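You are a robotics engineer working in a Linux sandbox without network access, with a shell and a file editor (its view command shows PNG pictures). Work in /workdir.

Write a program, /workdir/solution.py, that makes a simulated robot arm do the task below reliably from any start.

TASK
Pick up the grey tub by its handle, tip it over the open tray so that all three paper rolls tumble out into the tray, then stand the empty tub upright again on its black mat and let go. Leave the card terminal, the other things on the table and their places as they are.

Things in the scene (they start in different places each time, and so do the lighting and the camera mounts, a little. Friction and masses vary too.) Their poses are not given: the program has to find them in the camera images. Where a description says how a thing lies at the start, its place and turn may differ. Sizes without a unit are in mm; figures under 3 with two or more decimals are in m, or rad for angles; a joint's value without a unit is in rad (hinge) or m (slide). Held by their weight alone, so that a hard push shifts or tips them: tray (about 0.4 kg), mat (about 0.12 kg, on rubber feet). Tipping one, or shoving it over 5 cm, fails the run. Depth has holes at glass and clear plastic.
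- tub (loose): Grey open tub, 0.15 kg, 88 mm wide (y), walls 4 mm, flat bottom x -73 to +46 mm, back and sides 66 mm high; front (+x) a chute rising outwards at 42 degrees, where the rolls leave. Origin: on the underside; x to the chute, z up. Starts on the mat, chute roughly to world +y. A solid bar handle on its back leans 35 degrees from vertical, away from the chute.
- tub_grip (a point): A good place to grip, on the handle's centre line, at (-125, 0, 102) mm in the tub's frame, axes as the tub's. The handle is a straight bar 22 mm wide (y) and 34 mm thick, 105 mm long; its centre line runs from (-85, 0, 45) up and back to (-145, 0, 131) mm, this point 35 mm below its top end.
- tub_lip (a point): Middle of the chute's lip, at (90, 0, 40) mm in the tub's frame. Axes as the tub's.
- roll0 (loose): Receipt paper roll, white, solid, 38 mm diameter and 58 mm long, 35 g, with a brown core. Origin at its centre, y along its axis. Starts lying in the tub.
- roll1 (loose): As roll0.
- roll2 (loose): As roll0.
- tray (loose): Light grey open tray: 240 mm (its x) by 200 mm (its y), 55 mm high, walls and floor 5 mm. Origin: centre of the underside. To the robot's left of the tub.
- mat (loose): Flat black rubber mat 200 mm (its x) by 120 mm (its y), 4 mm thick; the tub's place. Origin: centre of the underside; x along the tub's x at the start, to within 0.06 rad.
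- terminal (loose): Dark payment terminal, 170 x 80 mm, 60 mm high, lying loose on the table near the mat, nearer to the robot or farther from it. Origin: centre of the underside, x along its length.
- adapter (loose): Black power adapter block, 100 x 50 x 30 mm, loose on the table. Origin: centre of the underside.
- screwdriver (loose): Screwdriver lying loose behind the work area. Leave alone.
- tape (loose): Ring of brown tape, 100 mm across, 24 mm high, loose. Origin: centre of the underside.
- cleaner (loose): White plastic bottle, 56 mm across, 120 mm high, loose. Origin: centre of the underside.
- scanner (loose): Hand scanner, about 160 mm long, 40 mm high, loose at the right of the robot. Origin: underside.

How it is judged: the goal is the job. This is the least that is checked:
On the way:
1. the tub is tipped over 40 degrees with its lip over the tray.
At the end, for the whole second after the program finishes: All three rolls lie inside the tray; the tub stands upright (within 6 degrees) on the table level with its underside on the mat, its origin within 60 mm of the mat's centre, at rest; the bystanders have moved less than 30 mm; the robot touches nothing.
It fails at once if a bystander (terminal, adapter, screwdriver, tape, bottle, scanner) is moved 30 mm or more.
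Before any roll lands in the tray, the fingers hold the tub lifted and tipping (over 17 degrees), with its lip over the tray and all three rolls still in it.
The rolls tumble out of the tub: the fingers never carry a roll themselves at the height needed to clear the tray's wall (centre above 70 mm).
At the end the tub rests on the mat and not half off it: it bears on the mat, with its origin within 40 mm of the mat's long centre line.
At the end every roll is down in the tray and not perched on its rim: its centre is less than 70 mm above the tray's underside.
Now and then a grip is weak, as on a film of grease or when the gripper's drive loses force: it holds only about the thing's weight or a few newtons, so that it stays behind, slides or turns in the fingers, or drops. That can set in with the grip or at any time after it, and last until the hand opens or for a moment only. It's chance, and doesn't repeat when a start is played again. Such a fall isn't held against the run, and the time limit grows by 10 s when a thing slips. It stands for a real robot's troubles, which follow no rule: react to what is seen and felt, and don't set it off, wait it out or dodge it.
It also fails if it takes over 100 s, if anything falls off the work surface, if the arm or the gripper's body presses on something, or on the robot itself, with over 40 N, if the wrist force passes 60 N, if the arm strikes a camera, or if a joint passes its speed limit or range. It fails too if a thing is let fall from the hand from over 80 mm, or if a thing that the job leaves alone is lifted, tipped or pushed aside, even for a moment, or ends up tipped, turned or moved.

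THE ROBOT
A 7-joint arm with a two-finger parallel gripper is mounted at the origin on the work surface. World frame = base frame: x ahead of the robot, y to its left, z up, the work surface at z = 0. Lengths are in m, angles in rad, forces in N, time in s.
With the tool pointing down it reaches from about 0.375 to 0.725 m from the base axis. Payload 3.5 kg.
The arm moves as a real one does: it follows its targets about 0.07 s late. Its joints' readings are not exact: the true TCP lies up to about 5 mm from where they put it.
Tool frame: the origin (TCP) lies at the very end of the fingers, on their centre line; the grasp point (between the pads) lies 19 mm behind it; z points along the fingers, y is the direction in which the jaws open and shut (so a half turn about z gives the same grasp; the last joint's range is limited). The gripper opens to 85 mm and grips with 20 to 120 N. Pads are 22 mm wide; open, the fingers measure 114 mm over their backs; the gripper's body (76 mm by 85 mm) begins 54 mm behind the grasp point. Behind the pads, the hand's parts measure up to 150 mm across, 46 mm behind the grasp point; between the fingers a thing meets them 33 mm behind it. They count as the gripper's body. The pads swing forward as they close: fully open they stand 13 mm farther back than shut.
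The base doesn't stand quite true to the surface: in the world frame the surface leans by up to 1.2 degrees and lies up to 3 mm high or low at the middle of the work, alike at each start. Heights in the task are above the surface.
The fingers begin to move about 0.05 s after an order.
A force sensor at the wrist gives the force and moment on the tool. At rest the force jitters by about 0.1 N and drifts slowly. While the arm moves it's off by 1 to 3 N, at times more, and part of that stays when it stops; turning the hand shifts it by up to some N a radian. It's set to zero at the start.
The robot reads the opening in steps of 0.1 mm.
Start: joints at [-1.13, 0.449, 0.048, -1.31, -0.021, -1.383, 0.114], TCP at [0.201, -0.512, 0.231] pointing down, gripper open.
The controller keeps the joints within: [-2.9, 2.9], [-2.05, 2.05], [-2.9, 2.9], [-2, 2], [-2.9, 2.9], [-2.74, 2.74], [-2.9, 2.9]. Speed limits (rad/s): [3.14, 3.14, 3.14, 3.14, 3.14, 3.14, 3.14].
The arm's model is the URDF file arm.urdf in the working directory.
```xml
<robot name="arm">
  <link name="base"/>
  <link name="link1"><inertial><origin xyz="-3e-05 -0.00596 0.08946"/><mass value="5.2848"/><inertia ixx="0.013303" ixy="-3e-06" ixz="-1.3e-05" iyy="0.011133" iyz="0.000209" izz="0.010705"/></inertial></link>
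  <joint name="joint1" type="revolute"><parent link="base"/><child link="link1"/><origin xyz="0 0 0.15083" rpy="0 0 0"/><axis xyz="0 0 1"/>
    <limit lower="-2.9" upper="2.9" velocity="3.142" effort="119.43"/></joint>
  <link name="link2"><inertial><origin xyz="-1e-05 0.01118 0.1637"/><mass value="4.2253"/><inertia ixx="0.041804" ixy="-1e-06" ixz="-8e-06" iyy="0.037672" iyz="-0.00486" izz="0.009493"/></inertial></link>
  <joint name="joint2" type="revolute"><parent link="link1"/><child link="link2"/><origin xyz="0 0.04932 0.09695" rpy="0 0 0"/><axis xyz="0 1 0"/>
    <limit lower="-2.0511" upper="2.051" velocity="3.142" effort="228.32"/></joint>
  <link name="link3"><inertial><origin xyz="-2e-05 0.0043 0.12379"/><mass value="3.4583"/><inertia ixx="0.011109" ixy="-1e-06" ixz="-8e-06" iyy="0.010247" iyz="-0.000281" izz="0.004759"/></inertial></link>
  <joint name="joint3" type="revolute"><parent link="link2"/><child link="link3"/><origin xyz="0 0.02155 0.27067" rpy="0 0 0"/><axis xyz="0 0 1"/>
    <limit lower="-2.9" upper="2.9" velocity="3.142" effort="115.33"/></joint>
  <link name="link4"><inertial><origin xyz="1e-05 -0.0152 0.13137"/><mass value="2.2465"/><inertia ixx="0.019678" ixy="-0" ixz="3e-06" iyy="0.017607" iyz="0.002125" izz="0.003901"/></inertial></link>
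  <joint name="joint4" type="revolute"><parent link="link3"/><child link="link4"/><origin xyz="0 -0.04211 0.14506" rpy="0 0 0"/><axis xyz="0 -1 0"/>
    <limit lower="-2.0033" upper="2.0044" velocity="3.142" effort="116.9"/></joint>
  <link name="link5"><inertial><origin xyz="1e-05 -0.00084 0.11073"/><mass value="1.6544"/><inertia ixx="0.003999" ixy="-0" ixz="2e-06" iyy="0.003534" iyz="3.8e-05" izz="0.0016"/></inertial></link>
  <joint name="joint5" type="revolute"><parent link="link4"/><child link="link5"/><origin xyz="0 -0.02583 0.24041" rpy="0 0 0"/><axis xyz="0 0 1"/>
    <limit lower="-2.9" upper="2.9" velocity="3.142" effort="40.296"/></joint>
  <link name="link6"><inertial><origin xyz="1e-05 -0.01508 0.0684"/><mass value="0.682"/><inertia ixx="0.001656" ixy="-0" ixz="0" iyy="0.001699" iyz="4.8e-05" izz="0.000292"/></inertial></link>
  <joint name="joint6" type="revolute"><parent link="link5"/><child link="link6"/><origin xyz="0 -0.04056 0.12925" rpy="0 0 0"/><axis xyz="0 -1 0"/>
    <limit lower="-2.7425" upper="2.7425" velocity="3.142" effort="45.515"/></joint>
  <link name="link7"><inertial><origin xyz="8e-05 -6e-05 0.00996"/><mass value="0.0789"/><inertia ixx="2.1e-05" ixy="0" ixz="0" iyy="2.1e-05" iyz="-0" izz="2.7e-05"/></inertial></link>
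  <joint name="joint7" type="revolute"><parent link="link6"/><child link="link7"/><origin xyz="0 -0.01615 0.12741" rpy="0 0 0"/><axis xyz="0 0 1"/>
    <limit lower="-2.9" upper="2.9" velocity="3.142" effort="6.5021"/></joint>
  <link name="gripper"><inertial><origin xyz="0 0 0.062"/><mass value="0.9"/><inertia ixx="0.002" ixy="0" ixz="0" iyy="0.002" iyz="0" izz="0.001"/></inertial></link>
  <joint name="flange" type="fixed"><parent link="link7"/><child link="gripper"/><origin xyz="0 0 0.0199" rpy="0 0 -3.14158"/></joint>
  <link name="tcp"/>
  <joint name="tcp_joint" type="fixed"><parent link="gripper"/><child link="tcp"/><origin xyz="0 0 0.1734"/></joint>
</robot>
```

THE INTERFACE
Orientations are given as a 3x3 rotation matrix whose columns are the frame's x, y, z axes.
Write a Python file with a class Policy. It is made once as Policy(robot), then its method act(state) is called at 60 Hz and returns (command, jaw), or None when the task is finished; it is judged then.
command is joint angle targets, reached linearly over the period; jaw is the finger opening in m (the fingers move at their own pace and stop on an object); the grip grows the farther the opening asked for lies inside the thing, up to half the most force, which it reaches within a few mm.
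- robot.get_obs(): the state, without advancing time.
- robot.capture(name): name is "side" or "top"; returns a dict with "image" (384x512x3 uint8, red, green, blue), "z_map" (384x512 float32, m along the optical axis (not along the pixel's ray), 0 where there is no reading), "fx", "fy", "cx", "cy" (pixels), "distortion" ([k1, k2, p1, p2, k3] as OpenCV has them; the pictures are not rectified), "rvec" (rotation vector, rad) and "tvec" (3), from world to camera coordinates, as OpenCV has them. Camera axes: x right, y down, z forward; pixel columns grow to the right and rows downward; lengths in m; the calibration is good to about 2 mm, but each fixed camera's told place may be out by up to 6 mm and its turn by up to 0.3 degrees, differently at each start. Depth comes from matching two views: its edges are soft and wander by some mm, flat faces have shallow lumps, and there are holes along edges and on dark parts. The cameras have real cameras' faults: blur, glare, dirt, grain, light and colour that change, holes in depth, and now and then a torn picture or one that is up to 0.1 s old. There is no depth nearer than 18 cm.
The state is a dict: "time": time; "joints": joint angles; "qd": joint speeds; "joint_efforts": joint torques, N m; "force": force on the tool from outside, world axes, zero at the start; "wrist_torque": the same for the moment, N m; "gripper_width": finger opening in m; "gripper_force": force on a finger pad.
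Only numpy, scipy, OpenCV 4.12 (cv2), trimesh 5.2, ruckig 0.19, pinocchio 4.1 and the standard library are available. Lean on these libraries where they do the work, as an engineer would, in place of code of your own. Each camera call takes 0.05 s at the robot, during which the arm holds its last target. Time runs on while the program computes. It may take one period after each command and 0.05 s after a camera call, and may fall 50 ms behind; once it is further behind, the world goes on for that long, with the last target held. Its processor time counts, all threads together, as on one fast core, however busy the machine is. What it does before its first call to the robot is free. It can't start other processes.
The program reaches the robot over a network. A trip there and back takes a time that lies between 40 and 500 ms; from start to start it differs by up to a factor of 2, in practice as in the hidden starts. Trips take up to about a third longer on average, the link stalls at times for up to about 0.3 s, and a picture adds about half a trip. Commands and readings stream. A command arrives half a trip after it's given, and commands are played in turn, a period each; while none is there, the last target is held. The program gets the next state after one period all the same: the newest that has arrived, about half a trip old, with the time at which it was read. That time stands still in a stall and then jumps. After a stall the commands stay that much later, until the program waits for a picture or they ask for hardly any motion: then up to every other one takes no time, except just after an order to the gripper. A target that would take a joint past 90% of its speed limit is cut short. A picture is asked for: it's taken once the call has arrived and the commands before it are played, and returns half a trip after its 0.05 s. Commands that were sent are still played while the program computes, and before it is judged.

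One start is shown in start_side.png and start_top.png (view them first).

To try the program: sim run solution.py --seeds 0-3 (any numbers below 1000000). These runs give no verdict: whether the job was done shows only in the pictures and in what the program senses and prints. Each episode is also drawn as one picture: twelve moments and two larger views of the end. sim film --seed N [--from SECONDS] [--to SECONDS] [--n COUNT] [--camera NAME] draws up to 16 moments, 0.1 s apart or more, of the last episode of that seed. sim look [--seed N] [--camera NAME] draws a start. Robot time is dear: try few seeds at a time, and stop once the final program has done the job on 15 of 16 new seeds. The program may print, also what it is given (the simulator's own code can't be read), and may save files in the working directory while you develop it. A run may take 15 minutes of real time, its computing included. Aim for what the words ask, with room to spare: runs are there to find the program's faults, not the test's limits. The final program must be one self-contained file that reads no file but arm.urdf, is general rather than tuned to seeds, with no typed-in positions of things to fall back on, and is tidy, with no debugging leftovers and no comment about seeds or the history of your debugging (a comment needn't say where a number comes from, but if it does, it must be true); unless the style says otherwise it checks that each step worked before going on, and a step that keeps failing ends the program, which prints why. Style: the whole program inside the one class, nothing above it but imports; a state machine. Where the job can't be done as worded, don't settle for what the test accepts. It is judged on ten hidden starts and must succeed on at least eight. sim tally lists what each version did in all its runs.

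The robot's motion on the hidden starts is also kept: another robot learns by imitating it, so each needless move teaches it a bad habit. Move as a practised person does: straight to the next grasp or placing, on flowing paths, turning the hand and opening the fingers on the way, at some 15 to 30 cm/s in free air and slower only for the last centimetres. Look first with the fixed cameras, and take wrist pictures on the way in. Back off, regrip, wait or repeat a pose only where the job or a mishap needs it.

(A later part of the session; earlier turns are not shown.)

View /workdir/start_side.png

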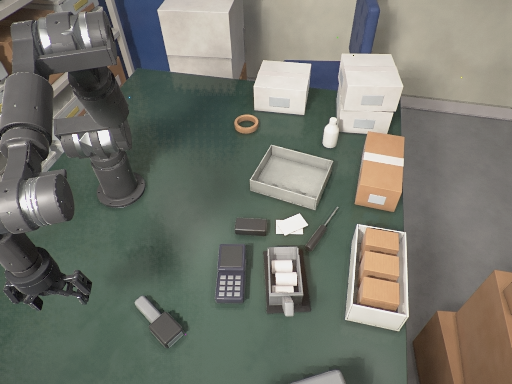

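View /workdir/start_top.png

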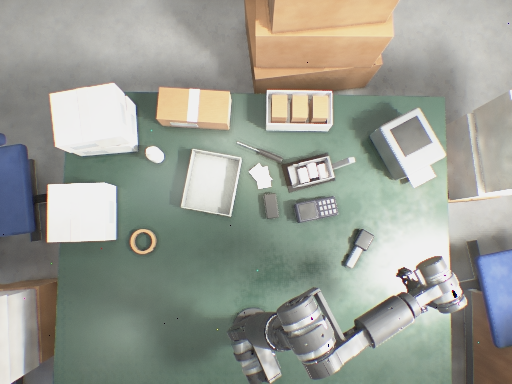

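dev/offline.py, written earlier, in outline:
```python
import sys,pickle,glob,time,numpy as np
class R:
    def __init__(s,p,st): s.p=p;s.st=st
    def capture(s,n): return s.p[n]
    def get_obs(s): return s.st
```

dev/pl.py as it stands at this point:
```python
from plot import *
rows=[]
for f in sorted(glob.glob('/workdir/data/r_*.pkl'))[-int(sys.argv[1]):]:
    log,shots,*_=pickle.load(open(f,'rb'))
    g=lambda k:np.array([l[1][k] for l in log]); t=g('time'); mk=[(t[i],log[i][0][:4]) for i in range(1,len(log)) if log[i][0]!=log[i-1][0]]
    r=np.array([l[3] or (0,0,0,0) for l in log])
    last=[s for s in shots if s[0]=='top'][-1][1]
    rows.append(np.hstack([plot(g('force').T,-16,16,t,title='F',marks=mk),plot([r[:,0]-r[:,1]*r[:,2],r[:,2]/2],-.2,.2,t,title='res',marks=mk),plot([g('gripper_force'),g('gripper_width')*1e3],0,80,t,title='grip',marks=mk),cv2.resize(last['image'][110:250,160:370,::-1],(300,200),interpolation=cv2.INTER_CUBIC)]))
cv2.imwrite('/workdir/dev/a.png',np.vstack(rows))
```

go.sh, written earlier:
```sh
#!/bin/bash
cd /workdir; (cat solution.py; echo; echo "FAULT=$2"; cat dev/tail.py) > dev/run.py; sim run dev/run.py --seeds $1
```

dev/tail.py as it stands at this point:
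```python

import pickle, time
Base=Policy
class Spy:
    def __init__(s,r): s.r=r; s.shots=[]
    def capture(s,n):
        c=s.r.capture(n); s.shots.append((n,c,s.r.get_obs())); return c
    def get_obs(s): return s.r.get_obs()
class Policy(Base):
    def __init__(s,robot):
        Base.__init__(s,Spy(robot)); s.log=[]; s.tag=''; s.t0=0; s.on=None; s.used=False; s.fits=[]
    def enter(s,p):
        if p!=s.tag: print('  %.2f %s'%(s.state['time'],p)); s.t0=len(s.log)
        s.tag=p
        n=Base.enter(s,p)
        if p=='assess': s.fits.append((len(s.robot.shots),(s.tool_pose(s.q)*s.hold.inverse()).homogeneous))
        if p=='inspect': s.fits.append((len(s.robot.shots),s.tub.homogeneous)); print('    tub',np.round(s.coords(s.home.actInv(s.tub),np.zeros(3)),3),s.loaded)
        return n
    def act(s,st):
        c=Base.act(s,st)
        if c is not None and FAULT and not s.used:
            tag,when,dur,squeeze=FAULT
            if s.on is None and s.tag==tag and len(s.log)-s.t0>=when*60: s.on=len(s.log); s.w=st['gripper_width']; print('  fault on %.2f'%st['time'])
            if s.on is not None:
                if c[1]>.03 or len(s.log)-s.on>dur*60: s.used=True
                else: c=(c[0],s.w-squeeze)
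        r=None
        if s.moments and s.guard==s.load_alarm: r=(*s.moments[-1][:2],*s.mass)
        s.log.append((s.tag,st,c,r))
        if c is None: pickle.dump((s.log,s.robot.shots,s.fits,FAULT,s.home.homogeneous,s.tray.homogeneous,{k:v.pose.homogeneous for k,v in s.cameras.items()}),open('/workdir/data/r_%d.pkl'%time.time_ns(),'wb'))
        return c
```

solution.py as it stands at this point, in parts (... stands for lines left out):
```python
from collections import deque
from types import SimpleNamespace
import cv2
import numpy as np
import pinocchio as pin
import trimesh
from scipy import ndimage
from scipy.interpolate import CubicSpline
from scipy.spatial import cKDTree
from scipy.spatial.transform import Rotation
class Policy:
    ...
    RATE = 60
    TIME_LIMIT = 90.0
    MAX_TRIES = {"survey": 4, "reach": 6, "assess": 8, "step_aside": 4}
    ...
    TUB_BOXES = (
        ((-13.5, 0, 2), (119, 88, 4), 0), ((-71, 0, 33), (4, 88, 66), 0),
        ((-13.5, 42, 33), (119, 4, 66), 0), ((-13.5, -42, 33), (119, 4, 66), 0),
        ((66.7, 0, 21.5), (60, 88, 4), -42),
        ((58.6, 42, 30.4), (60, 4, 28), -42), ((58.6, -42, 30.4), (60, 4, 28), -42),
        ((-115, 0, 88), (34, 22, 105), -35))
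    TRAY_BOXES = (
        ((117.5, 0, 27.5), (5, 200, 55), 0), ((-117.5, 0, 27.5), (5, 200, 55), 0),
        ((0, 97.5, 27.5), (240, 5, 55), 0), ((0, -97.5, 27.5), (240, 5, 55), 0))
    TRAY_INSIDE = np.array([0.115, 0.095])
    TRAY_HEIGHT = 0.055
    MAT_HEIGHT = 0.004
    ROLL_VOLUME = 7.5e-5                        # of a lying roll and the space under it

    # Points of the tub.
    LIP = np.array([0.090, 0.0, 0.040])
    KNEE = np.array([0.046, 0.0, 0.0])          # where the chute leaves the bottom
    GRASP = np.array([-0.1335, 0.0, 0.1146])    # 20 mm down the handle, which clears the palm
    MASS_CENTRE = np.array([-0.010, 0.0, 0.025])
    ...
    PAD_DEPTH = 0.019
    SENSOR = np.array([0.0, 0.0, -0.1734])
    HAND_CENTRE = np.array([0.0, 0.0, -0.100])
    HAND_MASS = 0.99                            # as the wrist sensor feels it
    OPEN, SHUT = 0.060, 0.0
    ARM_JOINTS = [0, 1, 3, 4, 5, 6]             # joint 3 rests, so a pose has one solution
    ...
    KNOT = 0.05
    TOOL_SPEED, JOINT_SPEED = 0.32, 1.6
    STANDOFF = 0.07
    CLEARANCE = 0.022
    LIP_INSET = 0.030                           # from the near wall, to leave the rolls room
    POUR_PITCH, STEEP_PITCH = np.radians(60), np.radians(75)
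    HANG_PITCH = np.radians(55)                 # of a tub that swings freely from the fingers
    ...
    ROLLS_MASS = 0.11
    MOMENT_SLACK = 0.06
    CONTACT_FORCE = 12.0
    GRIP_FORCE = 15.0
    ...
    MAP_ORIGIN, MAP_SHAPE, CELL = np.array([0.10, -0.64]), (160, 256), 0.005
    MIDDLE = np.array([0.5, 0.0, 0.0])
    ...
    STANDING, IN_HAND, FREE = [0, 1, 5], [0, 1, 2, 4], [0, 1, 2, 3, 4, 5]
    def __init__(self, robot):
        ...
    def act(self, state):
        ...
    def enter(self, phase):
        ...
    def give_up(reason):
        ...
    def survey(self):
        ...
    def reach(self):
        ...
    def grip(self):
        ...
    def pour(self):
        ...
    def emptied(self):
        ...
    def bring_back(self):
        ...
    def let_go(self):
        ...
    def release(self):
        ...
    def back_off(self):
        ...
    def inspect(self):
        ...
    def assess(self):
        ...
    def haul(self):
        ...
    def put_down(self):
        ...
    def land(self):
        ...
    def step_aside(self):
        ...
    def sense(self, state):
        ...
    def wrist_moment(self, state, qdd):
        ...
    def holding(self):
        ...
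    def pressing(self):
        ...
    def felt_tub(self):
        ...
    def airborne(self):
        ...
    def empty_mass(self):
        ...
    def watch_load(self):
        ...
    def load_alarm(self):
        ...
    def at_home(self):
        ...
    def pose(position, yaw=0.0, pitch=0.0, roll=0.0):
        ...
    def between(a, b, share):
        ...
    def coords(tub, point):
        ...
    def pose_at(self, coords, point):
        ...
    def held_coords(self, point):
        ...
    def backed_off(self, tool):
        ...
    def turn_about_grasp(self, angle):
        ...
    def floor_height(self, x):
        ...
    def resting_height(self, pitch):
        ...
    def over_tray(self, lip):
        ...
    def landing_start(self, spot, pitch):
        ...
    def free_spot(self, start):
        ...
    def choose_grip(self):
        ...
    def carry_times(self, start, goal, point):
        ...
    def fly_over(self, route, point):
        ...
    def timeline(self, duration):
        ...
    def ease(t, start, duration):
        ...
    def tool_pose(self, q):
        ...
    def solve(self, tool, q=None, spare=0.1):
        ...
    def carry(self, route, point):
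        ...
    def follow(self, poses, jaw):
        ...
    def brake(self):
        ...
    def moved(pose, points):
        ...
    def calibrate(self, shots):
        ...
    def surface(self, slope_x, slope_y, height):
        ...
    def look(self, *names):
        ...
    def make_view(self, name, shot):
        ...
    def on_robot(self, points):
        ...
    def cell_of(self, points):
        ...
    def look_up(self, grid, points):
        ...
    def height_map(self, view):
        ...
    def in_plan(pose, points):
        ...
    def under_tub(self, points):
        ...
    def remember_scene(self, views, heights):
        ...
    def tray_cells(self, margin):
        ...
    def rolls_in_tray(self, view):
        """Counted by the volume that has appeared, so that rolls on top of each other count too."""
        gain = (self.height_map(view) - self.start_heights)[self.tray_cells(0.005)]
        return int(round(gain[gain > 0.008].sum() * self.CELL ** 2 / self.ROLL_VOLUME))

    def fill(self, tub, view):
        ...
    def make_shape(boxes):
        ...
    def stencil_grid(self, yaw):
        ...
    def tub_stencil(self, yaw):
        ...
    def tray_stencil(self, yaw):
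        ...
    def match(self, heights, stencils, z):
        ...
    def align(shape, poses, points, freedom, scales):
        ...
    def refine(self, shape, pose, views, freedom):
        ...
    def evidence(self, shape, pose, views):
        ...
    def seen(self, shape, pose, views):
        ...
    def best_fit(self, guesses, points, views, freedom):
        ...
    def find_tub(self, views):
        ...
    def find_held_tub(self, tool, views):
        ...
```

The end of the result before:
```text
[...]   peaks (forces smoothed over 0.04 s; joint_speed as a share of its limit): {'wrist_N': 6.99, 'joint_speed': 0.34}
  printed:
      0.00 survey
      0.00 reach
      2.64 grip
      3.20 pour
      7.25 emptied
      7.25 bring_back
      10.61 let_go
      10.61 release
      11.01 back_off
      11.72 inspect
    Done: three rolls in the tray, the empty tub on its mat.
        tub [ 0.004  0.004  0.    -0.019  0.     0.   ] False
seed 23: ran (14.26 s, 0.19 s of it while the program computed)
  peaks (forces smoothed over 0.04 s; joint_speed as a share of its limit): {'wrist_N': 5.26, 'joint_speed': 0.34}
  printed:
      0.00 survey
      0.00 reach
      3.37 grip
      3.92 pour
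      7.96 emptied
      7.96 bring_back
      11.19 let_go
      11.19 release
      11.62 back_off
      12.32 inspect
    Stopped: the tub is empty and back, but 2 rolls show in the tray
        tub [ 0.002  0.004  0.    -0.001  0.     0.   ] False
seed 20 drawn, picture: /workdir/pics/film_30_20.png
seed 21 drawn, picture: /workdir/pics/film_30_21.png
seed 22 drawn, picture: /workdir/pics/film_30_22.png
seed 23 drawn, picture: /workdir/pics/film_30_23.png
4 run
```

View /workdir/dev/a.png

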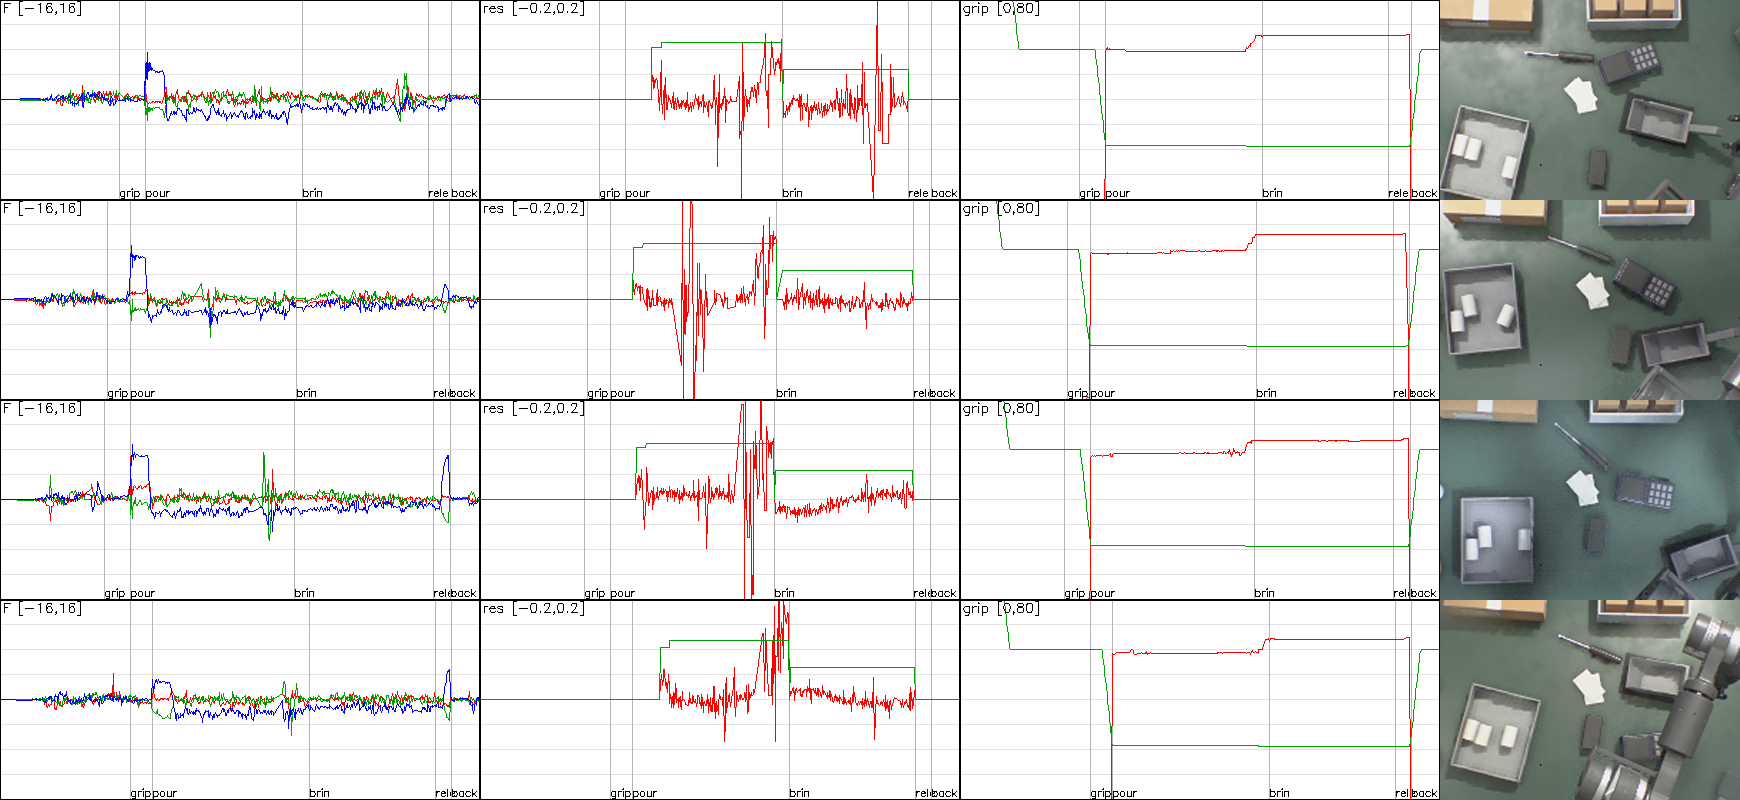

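```bash
cd /workdir; sim film --seed 23 --from 6.2 --to 8.8 --n 12 --camera side; cat > dev/cnt.py <<'E'
from offline import *
import cv2
def allsets():
    for p,st,end,log in sets():
        if end: yield p,st,end['top'],log[-1][1]
    for f in sorted(glob.glob('/workdir/data/r_*.pkl')):
        log,shots,*_=pickle.load(open(f,'rb')); l=[s for s in shots if s[0]=='top'][-1]
        yield {s[0]:s[1] for s in shots[:2]},log[0][1],l[1],l[2]
ims=[]
for p,st,e,s2 in allsets():
    r=R(p,st);P=Policy(r);P.sense(st);P.survey();P.q=s2['joints'];v=P.make_view('top',e)
    G=P.height_map(v)-P.start_heights;m=P.tray_cells(.005);g=G[m]; med=np.median(g);g2=g-med
    print('%.2f  med %.1f  %.2f %.2f  area %.2f %.2f all %.2f'%(g[g>.008].sum()/3,med*1e3,g2[g2>.008].sum()/3,g[g>.004].sum()/3,(g>.012).sum()*25/2204,(g>.016).sum()*25/2204,G[P.tray_cells(.02)].sum()/3))
    i,j=P.cell_of(P.tray.translation);ims.append(cv2.resize(cv2.applyColorMap(np.clip((G[i-32:i+32,j-32:j+32]+.02)/.09*255,0,255).astype(np.uint8),cv2.COLORMAP_TURBO),(256,256),interpolation=0))
cv2.imwrite('a.png',np.vstack([np.hstack(ims[i:i+4]) for i in range(0,16,4)]))
E
cd dev; OMP_NUM_THREADS=1 python3 cnt.py
```

View /workdir/dev/a.png

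```text
picture: /workdir/pics/part_0_23.png
Error:   File arm.urdf does not exist
         at line 58 in /project/urdfdom/urdf_parser/src/model.cpp
Traceback (most recent call last):
  File "/workdir/dev/cnt.py", line 11, in <module>
    r=R(p,st);P=Policy(r);P.sense(st);P.survey();P.q=s2['joints'];v=P.make_view('top',e)
                ~~~~~~^^^
  File "/workdir/solution.py", line 87, in __init__
    self.arm = pin.buildModelFromUrdf("arm.urdf")
               ~~~~~~~~~~~~~~~~~~~~~~^^^^^^^^^^^^
ValueError: The file arm.urdf does not contain a valid URDF model.
```

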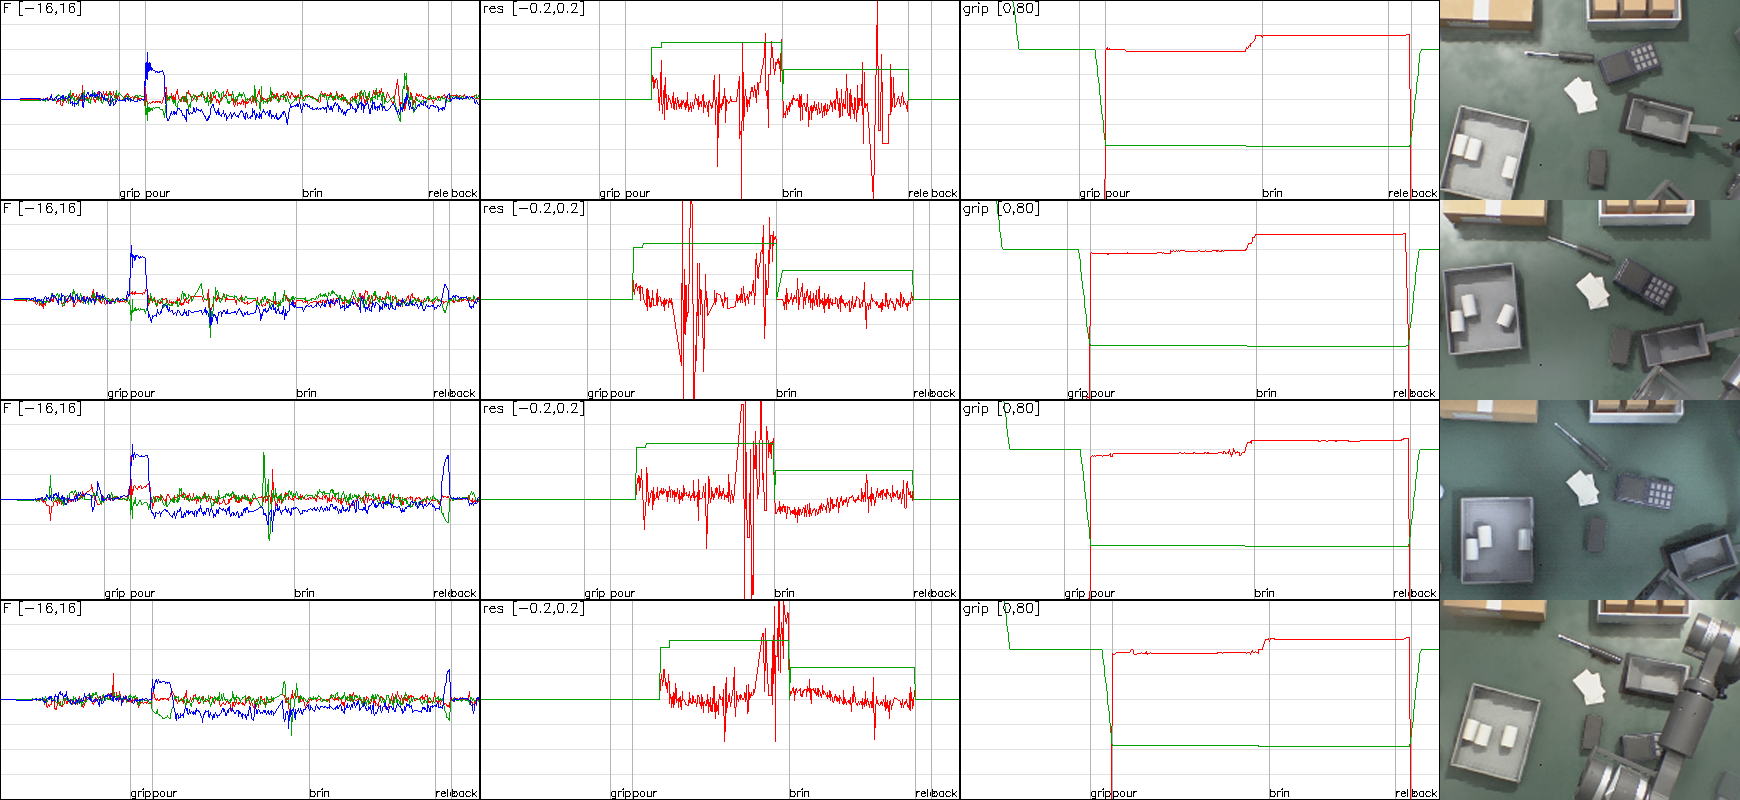

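```bash
cd /workdir; sed -i "s#'a.png'#'dev/a.png'#" dev/cnt.py; OMP_NUM_THREADS=1 python3 dev/cnt.py
```

View /workdir/dev/a.png

View /workdir/pics/part_0_23.png

```text
2.85  med 1.6  2.60 3.16  area 3.48 2.95 all 3.29
2.97  med 1.5  2.66 3.32  area 3.53 3.01 all 3.20
3.15  med 1.1  2.93 3.50  area 3.81 3.29 all 3.31
2.65  med 1.6  2.34 2.98  area 3.36 2.73 all 3.44
2.86  med 1.8  2.54 3.23  area 3.65 2.98 all 3.42
2.90  med 0.6  2.78 3.11  area 3.54 3.07 all 2.47
2.92  med 1.7  2.59 3.24  area 3.49 2.89 all 3.35
3.04  med 0.6  2.93 3.32  area 3.74 3.21 all 2.86
2.65  med 1.1  2.51 2.88  area 3.40 2.85 all 3.01
2.82  med 0.0  2.82 3.08  area 2.30 2.11 all 2.27
3.40  med 0.7  3.31 3.61  area 2.90 2.54 all 3.48
3.02  med 1.4  2.77 3.29  area 3.61 3.11 all 3.41
2.60  med 0.9  2.43 2.89  area 3.23 2.75 all 2.40
2.74  med 1.8  2.41 3.10  area 3.39 2.94 all 3.31
2.84  med 0.9  2.70 3.06  area 3.52 3.05 all 2.80
2.48  med 1.8  2.21 2.90  area 3.06 2.68 all 3.20
```

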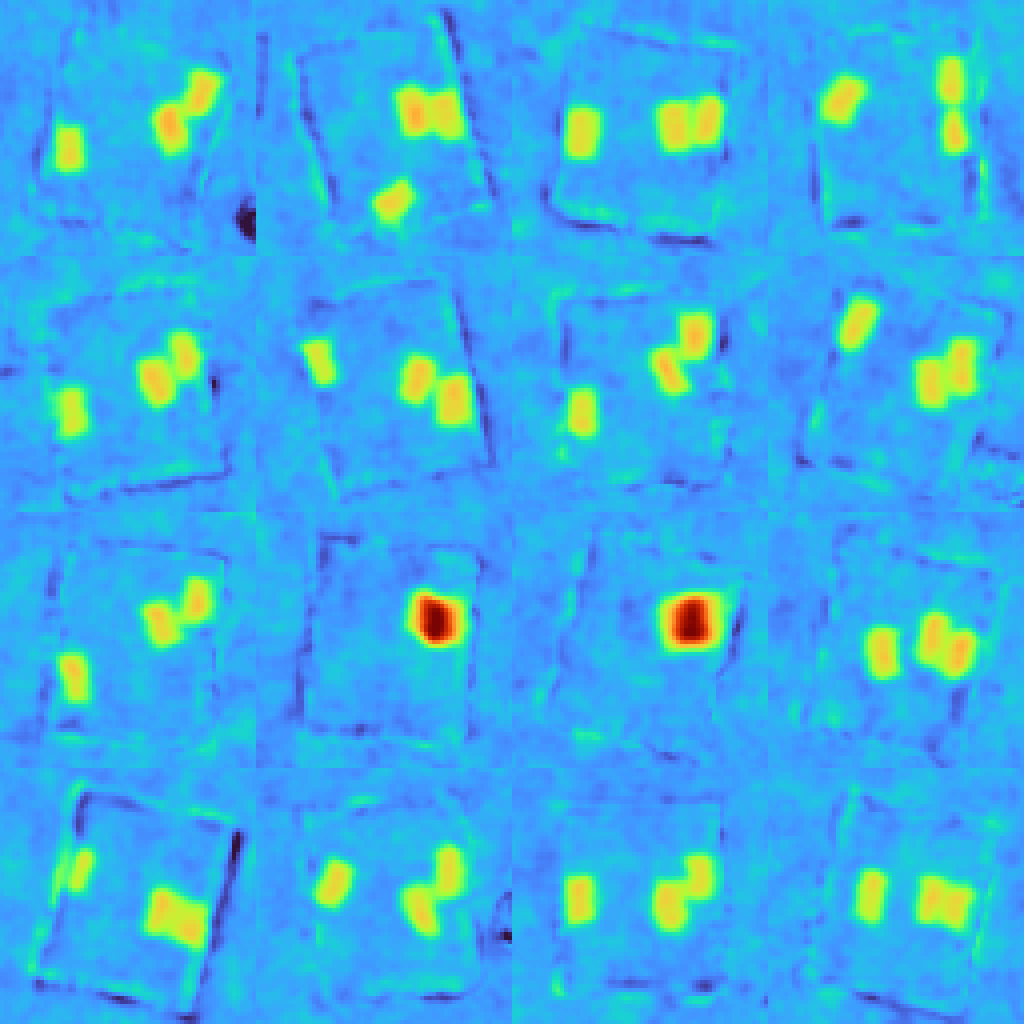

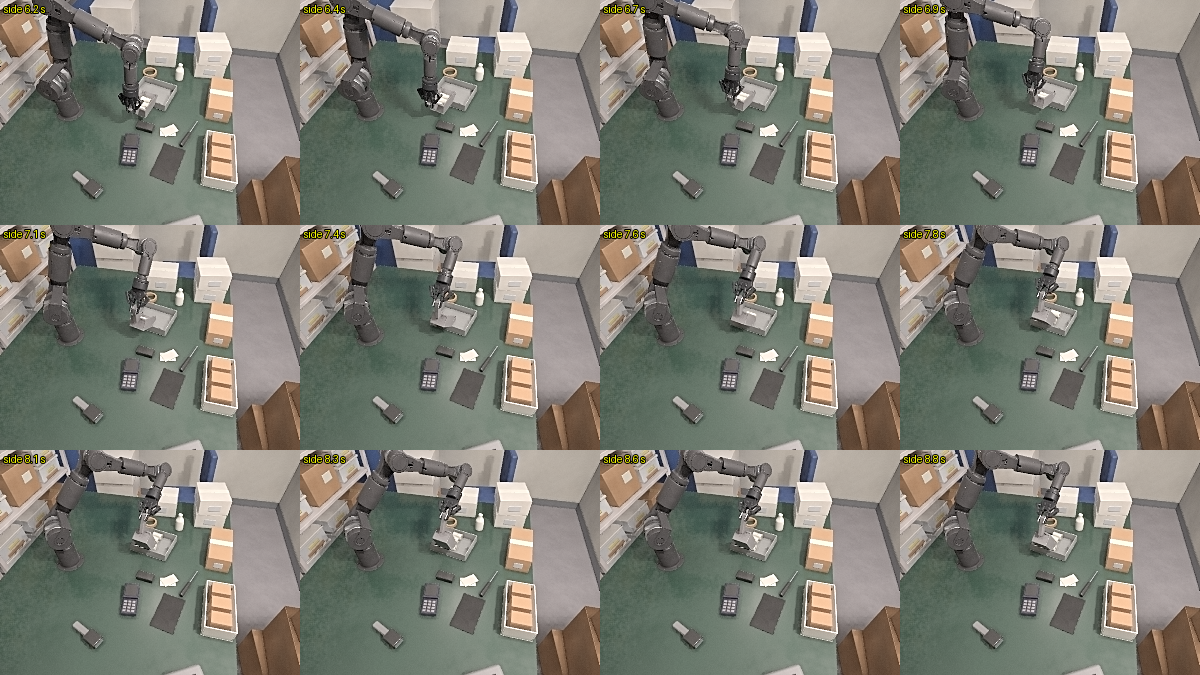

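```bash
cd /workdir; sed -i 's/gain\[gain > 0.008\]/gain[gain > 0.004]/; s/ROLL_VOLUME = 7.5e-5 /ROLL_VOLUME = 7.8e-5 /' solution.py
python3 - <<'E'
s=open('dev/tail.py').read()
s=s.replace("        c=Base.act(s,st)\n","        s.robot.mask=s.on is not None and not s.used\n        c=Base.act(s,s.robot.fake(st))\n")
s=s.replace("    def get_obs(s): return s.r.get_obs()","    def fake(s,st): return dict(st,gripper_force=60.) if s.mask else st\n    def get_obs(s): return s.fake(s.r.get_obs())")
open('dev/tail.py','w').write(s)
E
dev/go.sh 24 "('pour',0.1,99,0.0)"; dev/go.sh 25 "('pour',1.2,99,0.0)"; cd dev; python3 pl.py 2
```

View /workdir/dev/a.png

```text
seed 24: ran (13.04 s, 0.15 s of it while the program computed)
  peaks (forces smoothed over 0.04 s; joint_speed as a share of its limit): {'wrist_N': 7.36, 'joint_speed': 0.3}
  printed:
      0.00 survey
      0.00 reach
      2.85 grip
      3.45 pour
      fault on 3.55
      6.92 emptied
      6.92 bring_back
      9.97 let_go
      9.97 release
      10.38 back_off
      11.12 inspect
    Done: three rolls in the tray, the empty tub on its mat.
        tub [ 0.003  0.003  0.     0.02  -0.     0.   ] False
seed 24 drawn, picture: /workdir/pics/film_31_24.png
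1 run
seed 25: ran (14.38 s, 0.11 s of it while the program computed)
  peaks (forces smoothed over 0.04 s; joint_speed as a share of its limit): {'wrist_N': 3.97, 'joint_speed': 0.38}
  printed:
      0.00 survey
      0.00 reach
      3.26 grip
      3.80 pour
      fault on 5.00
      7.83 emptied
      7.83 bring_back
      11.22 let_go
      11.22 release
      11.74 back_off
      12.45 inspect
    Done: three rolls in the tray, the empty tub on its mat.
        tub [ 0.002  0.003  0.     0.013 -0.     0.   ] False
seed 25 drawn, picture: /workdir/pics/film_32_25.png
1 run
```

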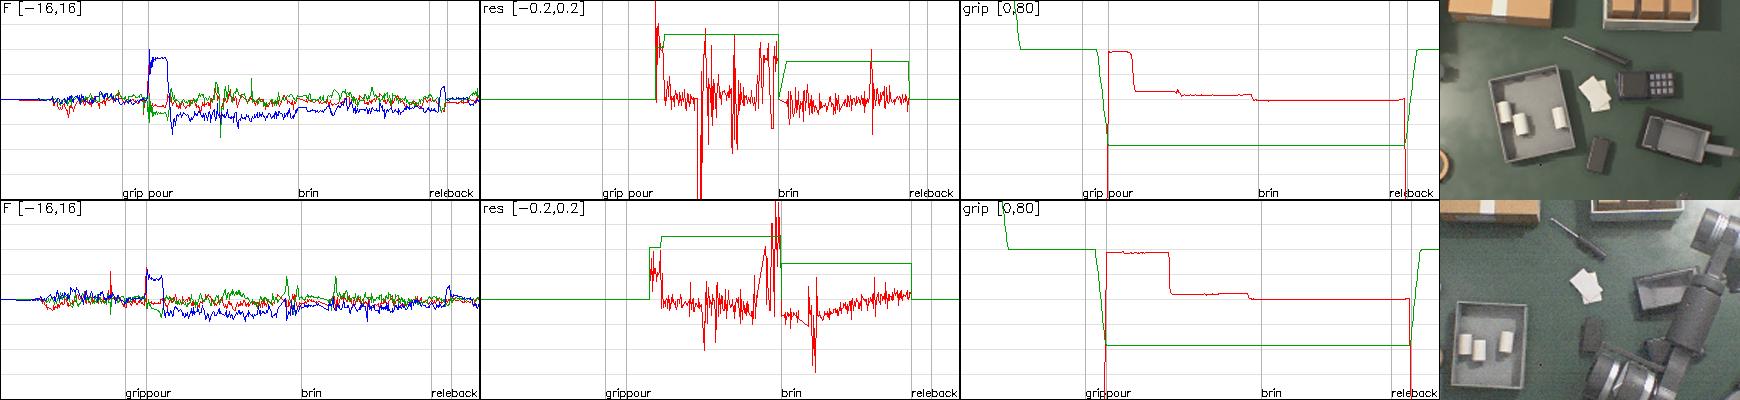

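```bash
cd /workdir; (cat solution.py; cat <<'E'

Base=Policy
class Policy(Base):
    n=0
    def pour(s):
        s.n+=1
        if s.n>130: return 'done'
        j=.0218+min(s.n//12,10)*.0004
        if s.n%12==0 and s.n>12: print('%.1f'%((j-.0008)*1e3),s.state['gripper_force'],s.state['gripper_width'])
        s.path.append((s.q,j)); return 'pour'
E
) > dev/probe.py; sim run dev/probe.py --seeds 24
```

```text
seed 24: ran (7.22 s, 0.11 s of it while the program computed)
  peaks (forces smoothed over 0.04 s; joint_speed as a share of its limit): {'wrist_N': 7.32, 'joint_speed': 0.3}
  printed:
    21.8 59.21521067619324 0.021400000000000002
    22.2 8.325890600681305 0.0222
    22.6 0.4584378737490624 0.022600000000000002
    23.0 0.02709149499423802 0.023
    23.4 0.0 0.0234
    23.8 0.0 0.0238
    24.2 0.0 0.024200000000000003
    24.6 0.0 0.0246
    25.0 0.0 0.025
seed 24 drawn, picture: /workdir/pics/film_33_24.png
1 run
```

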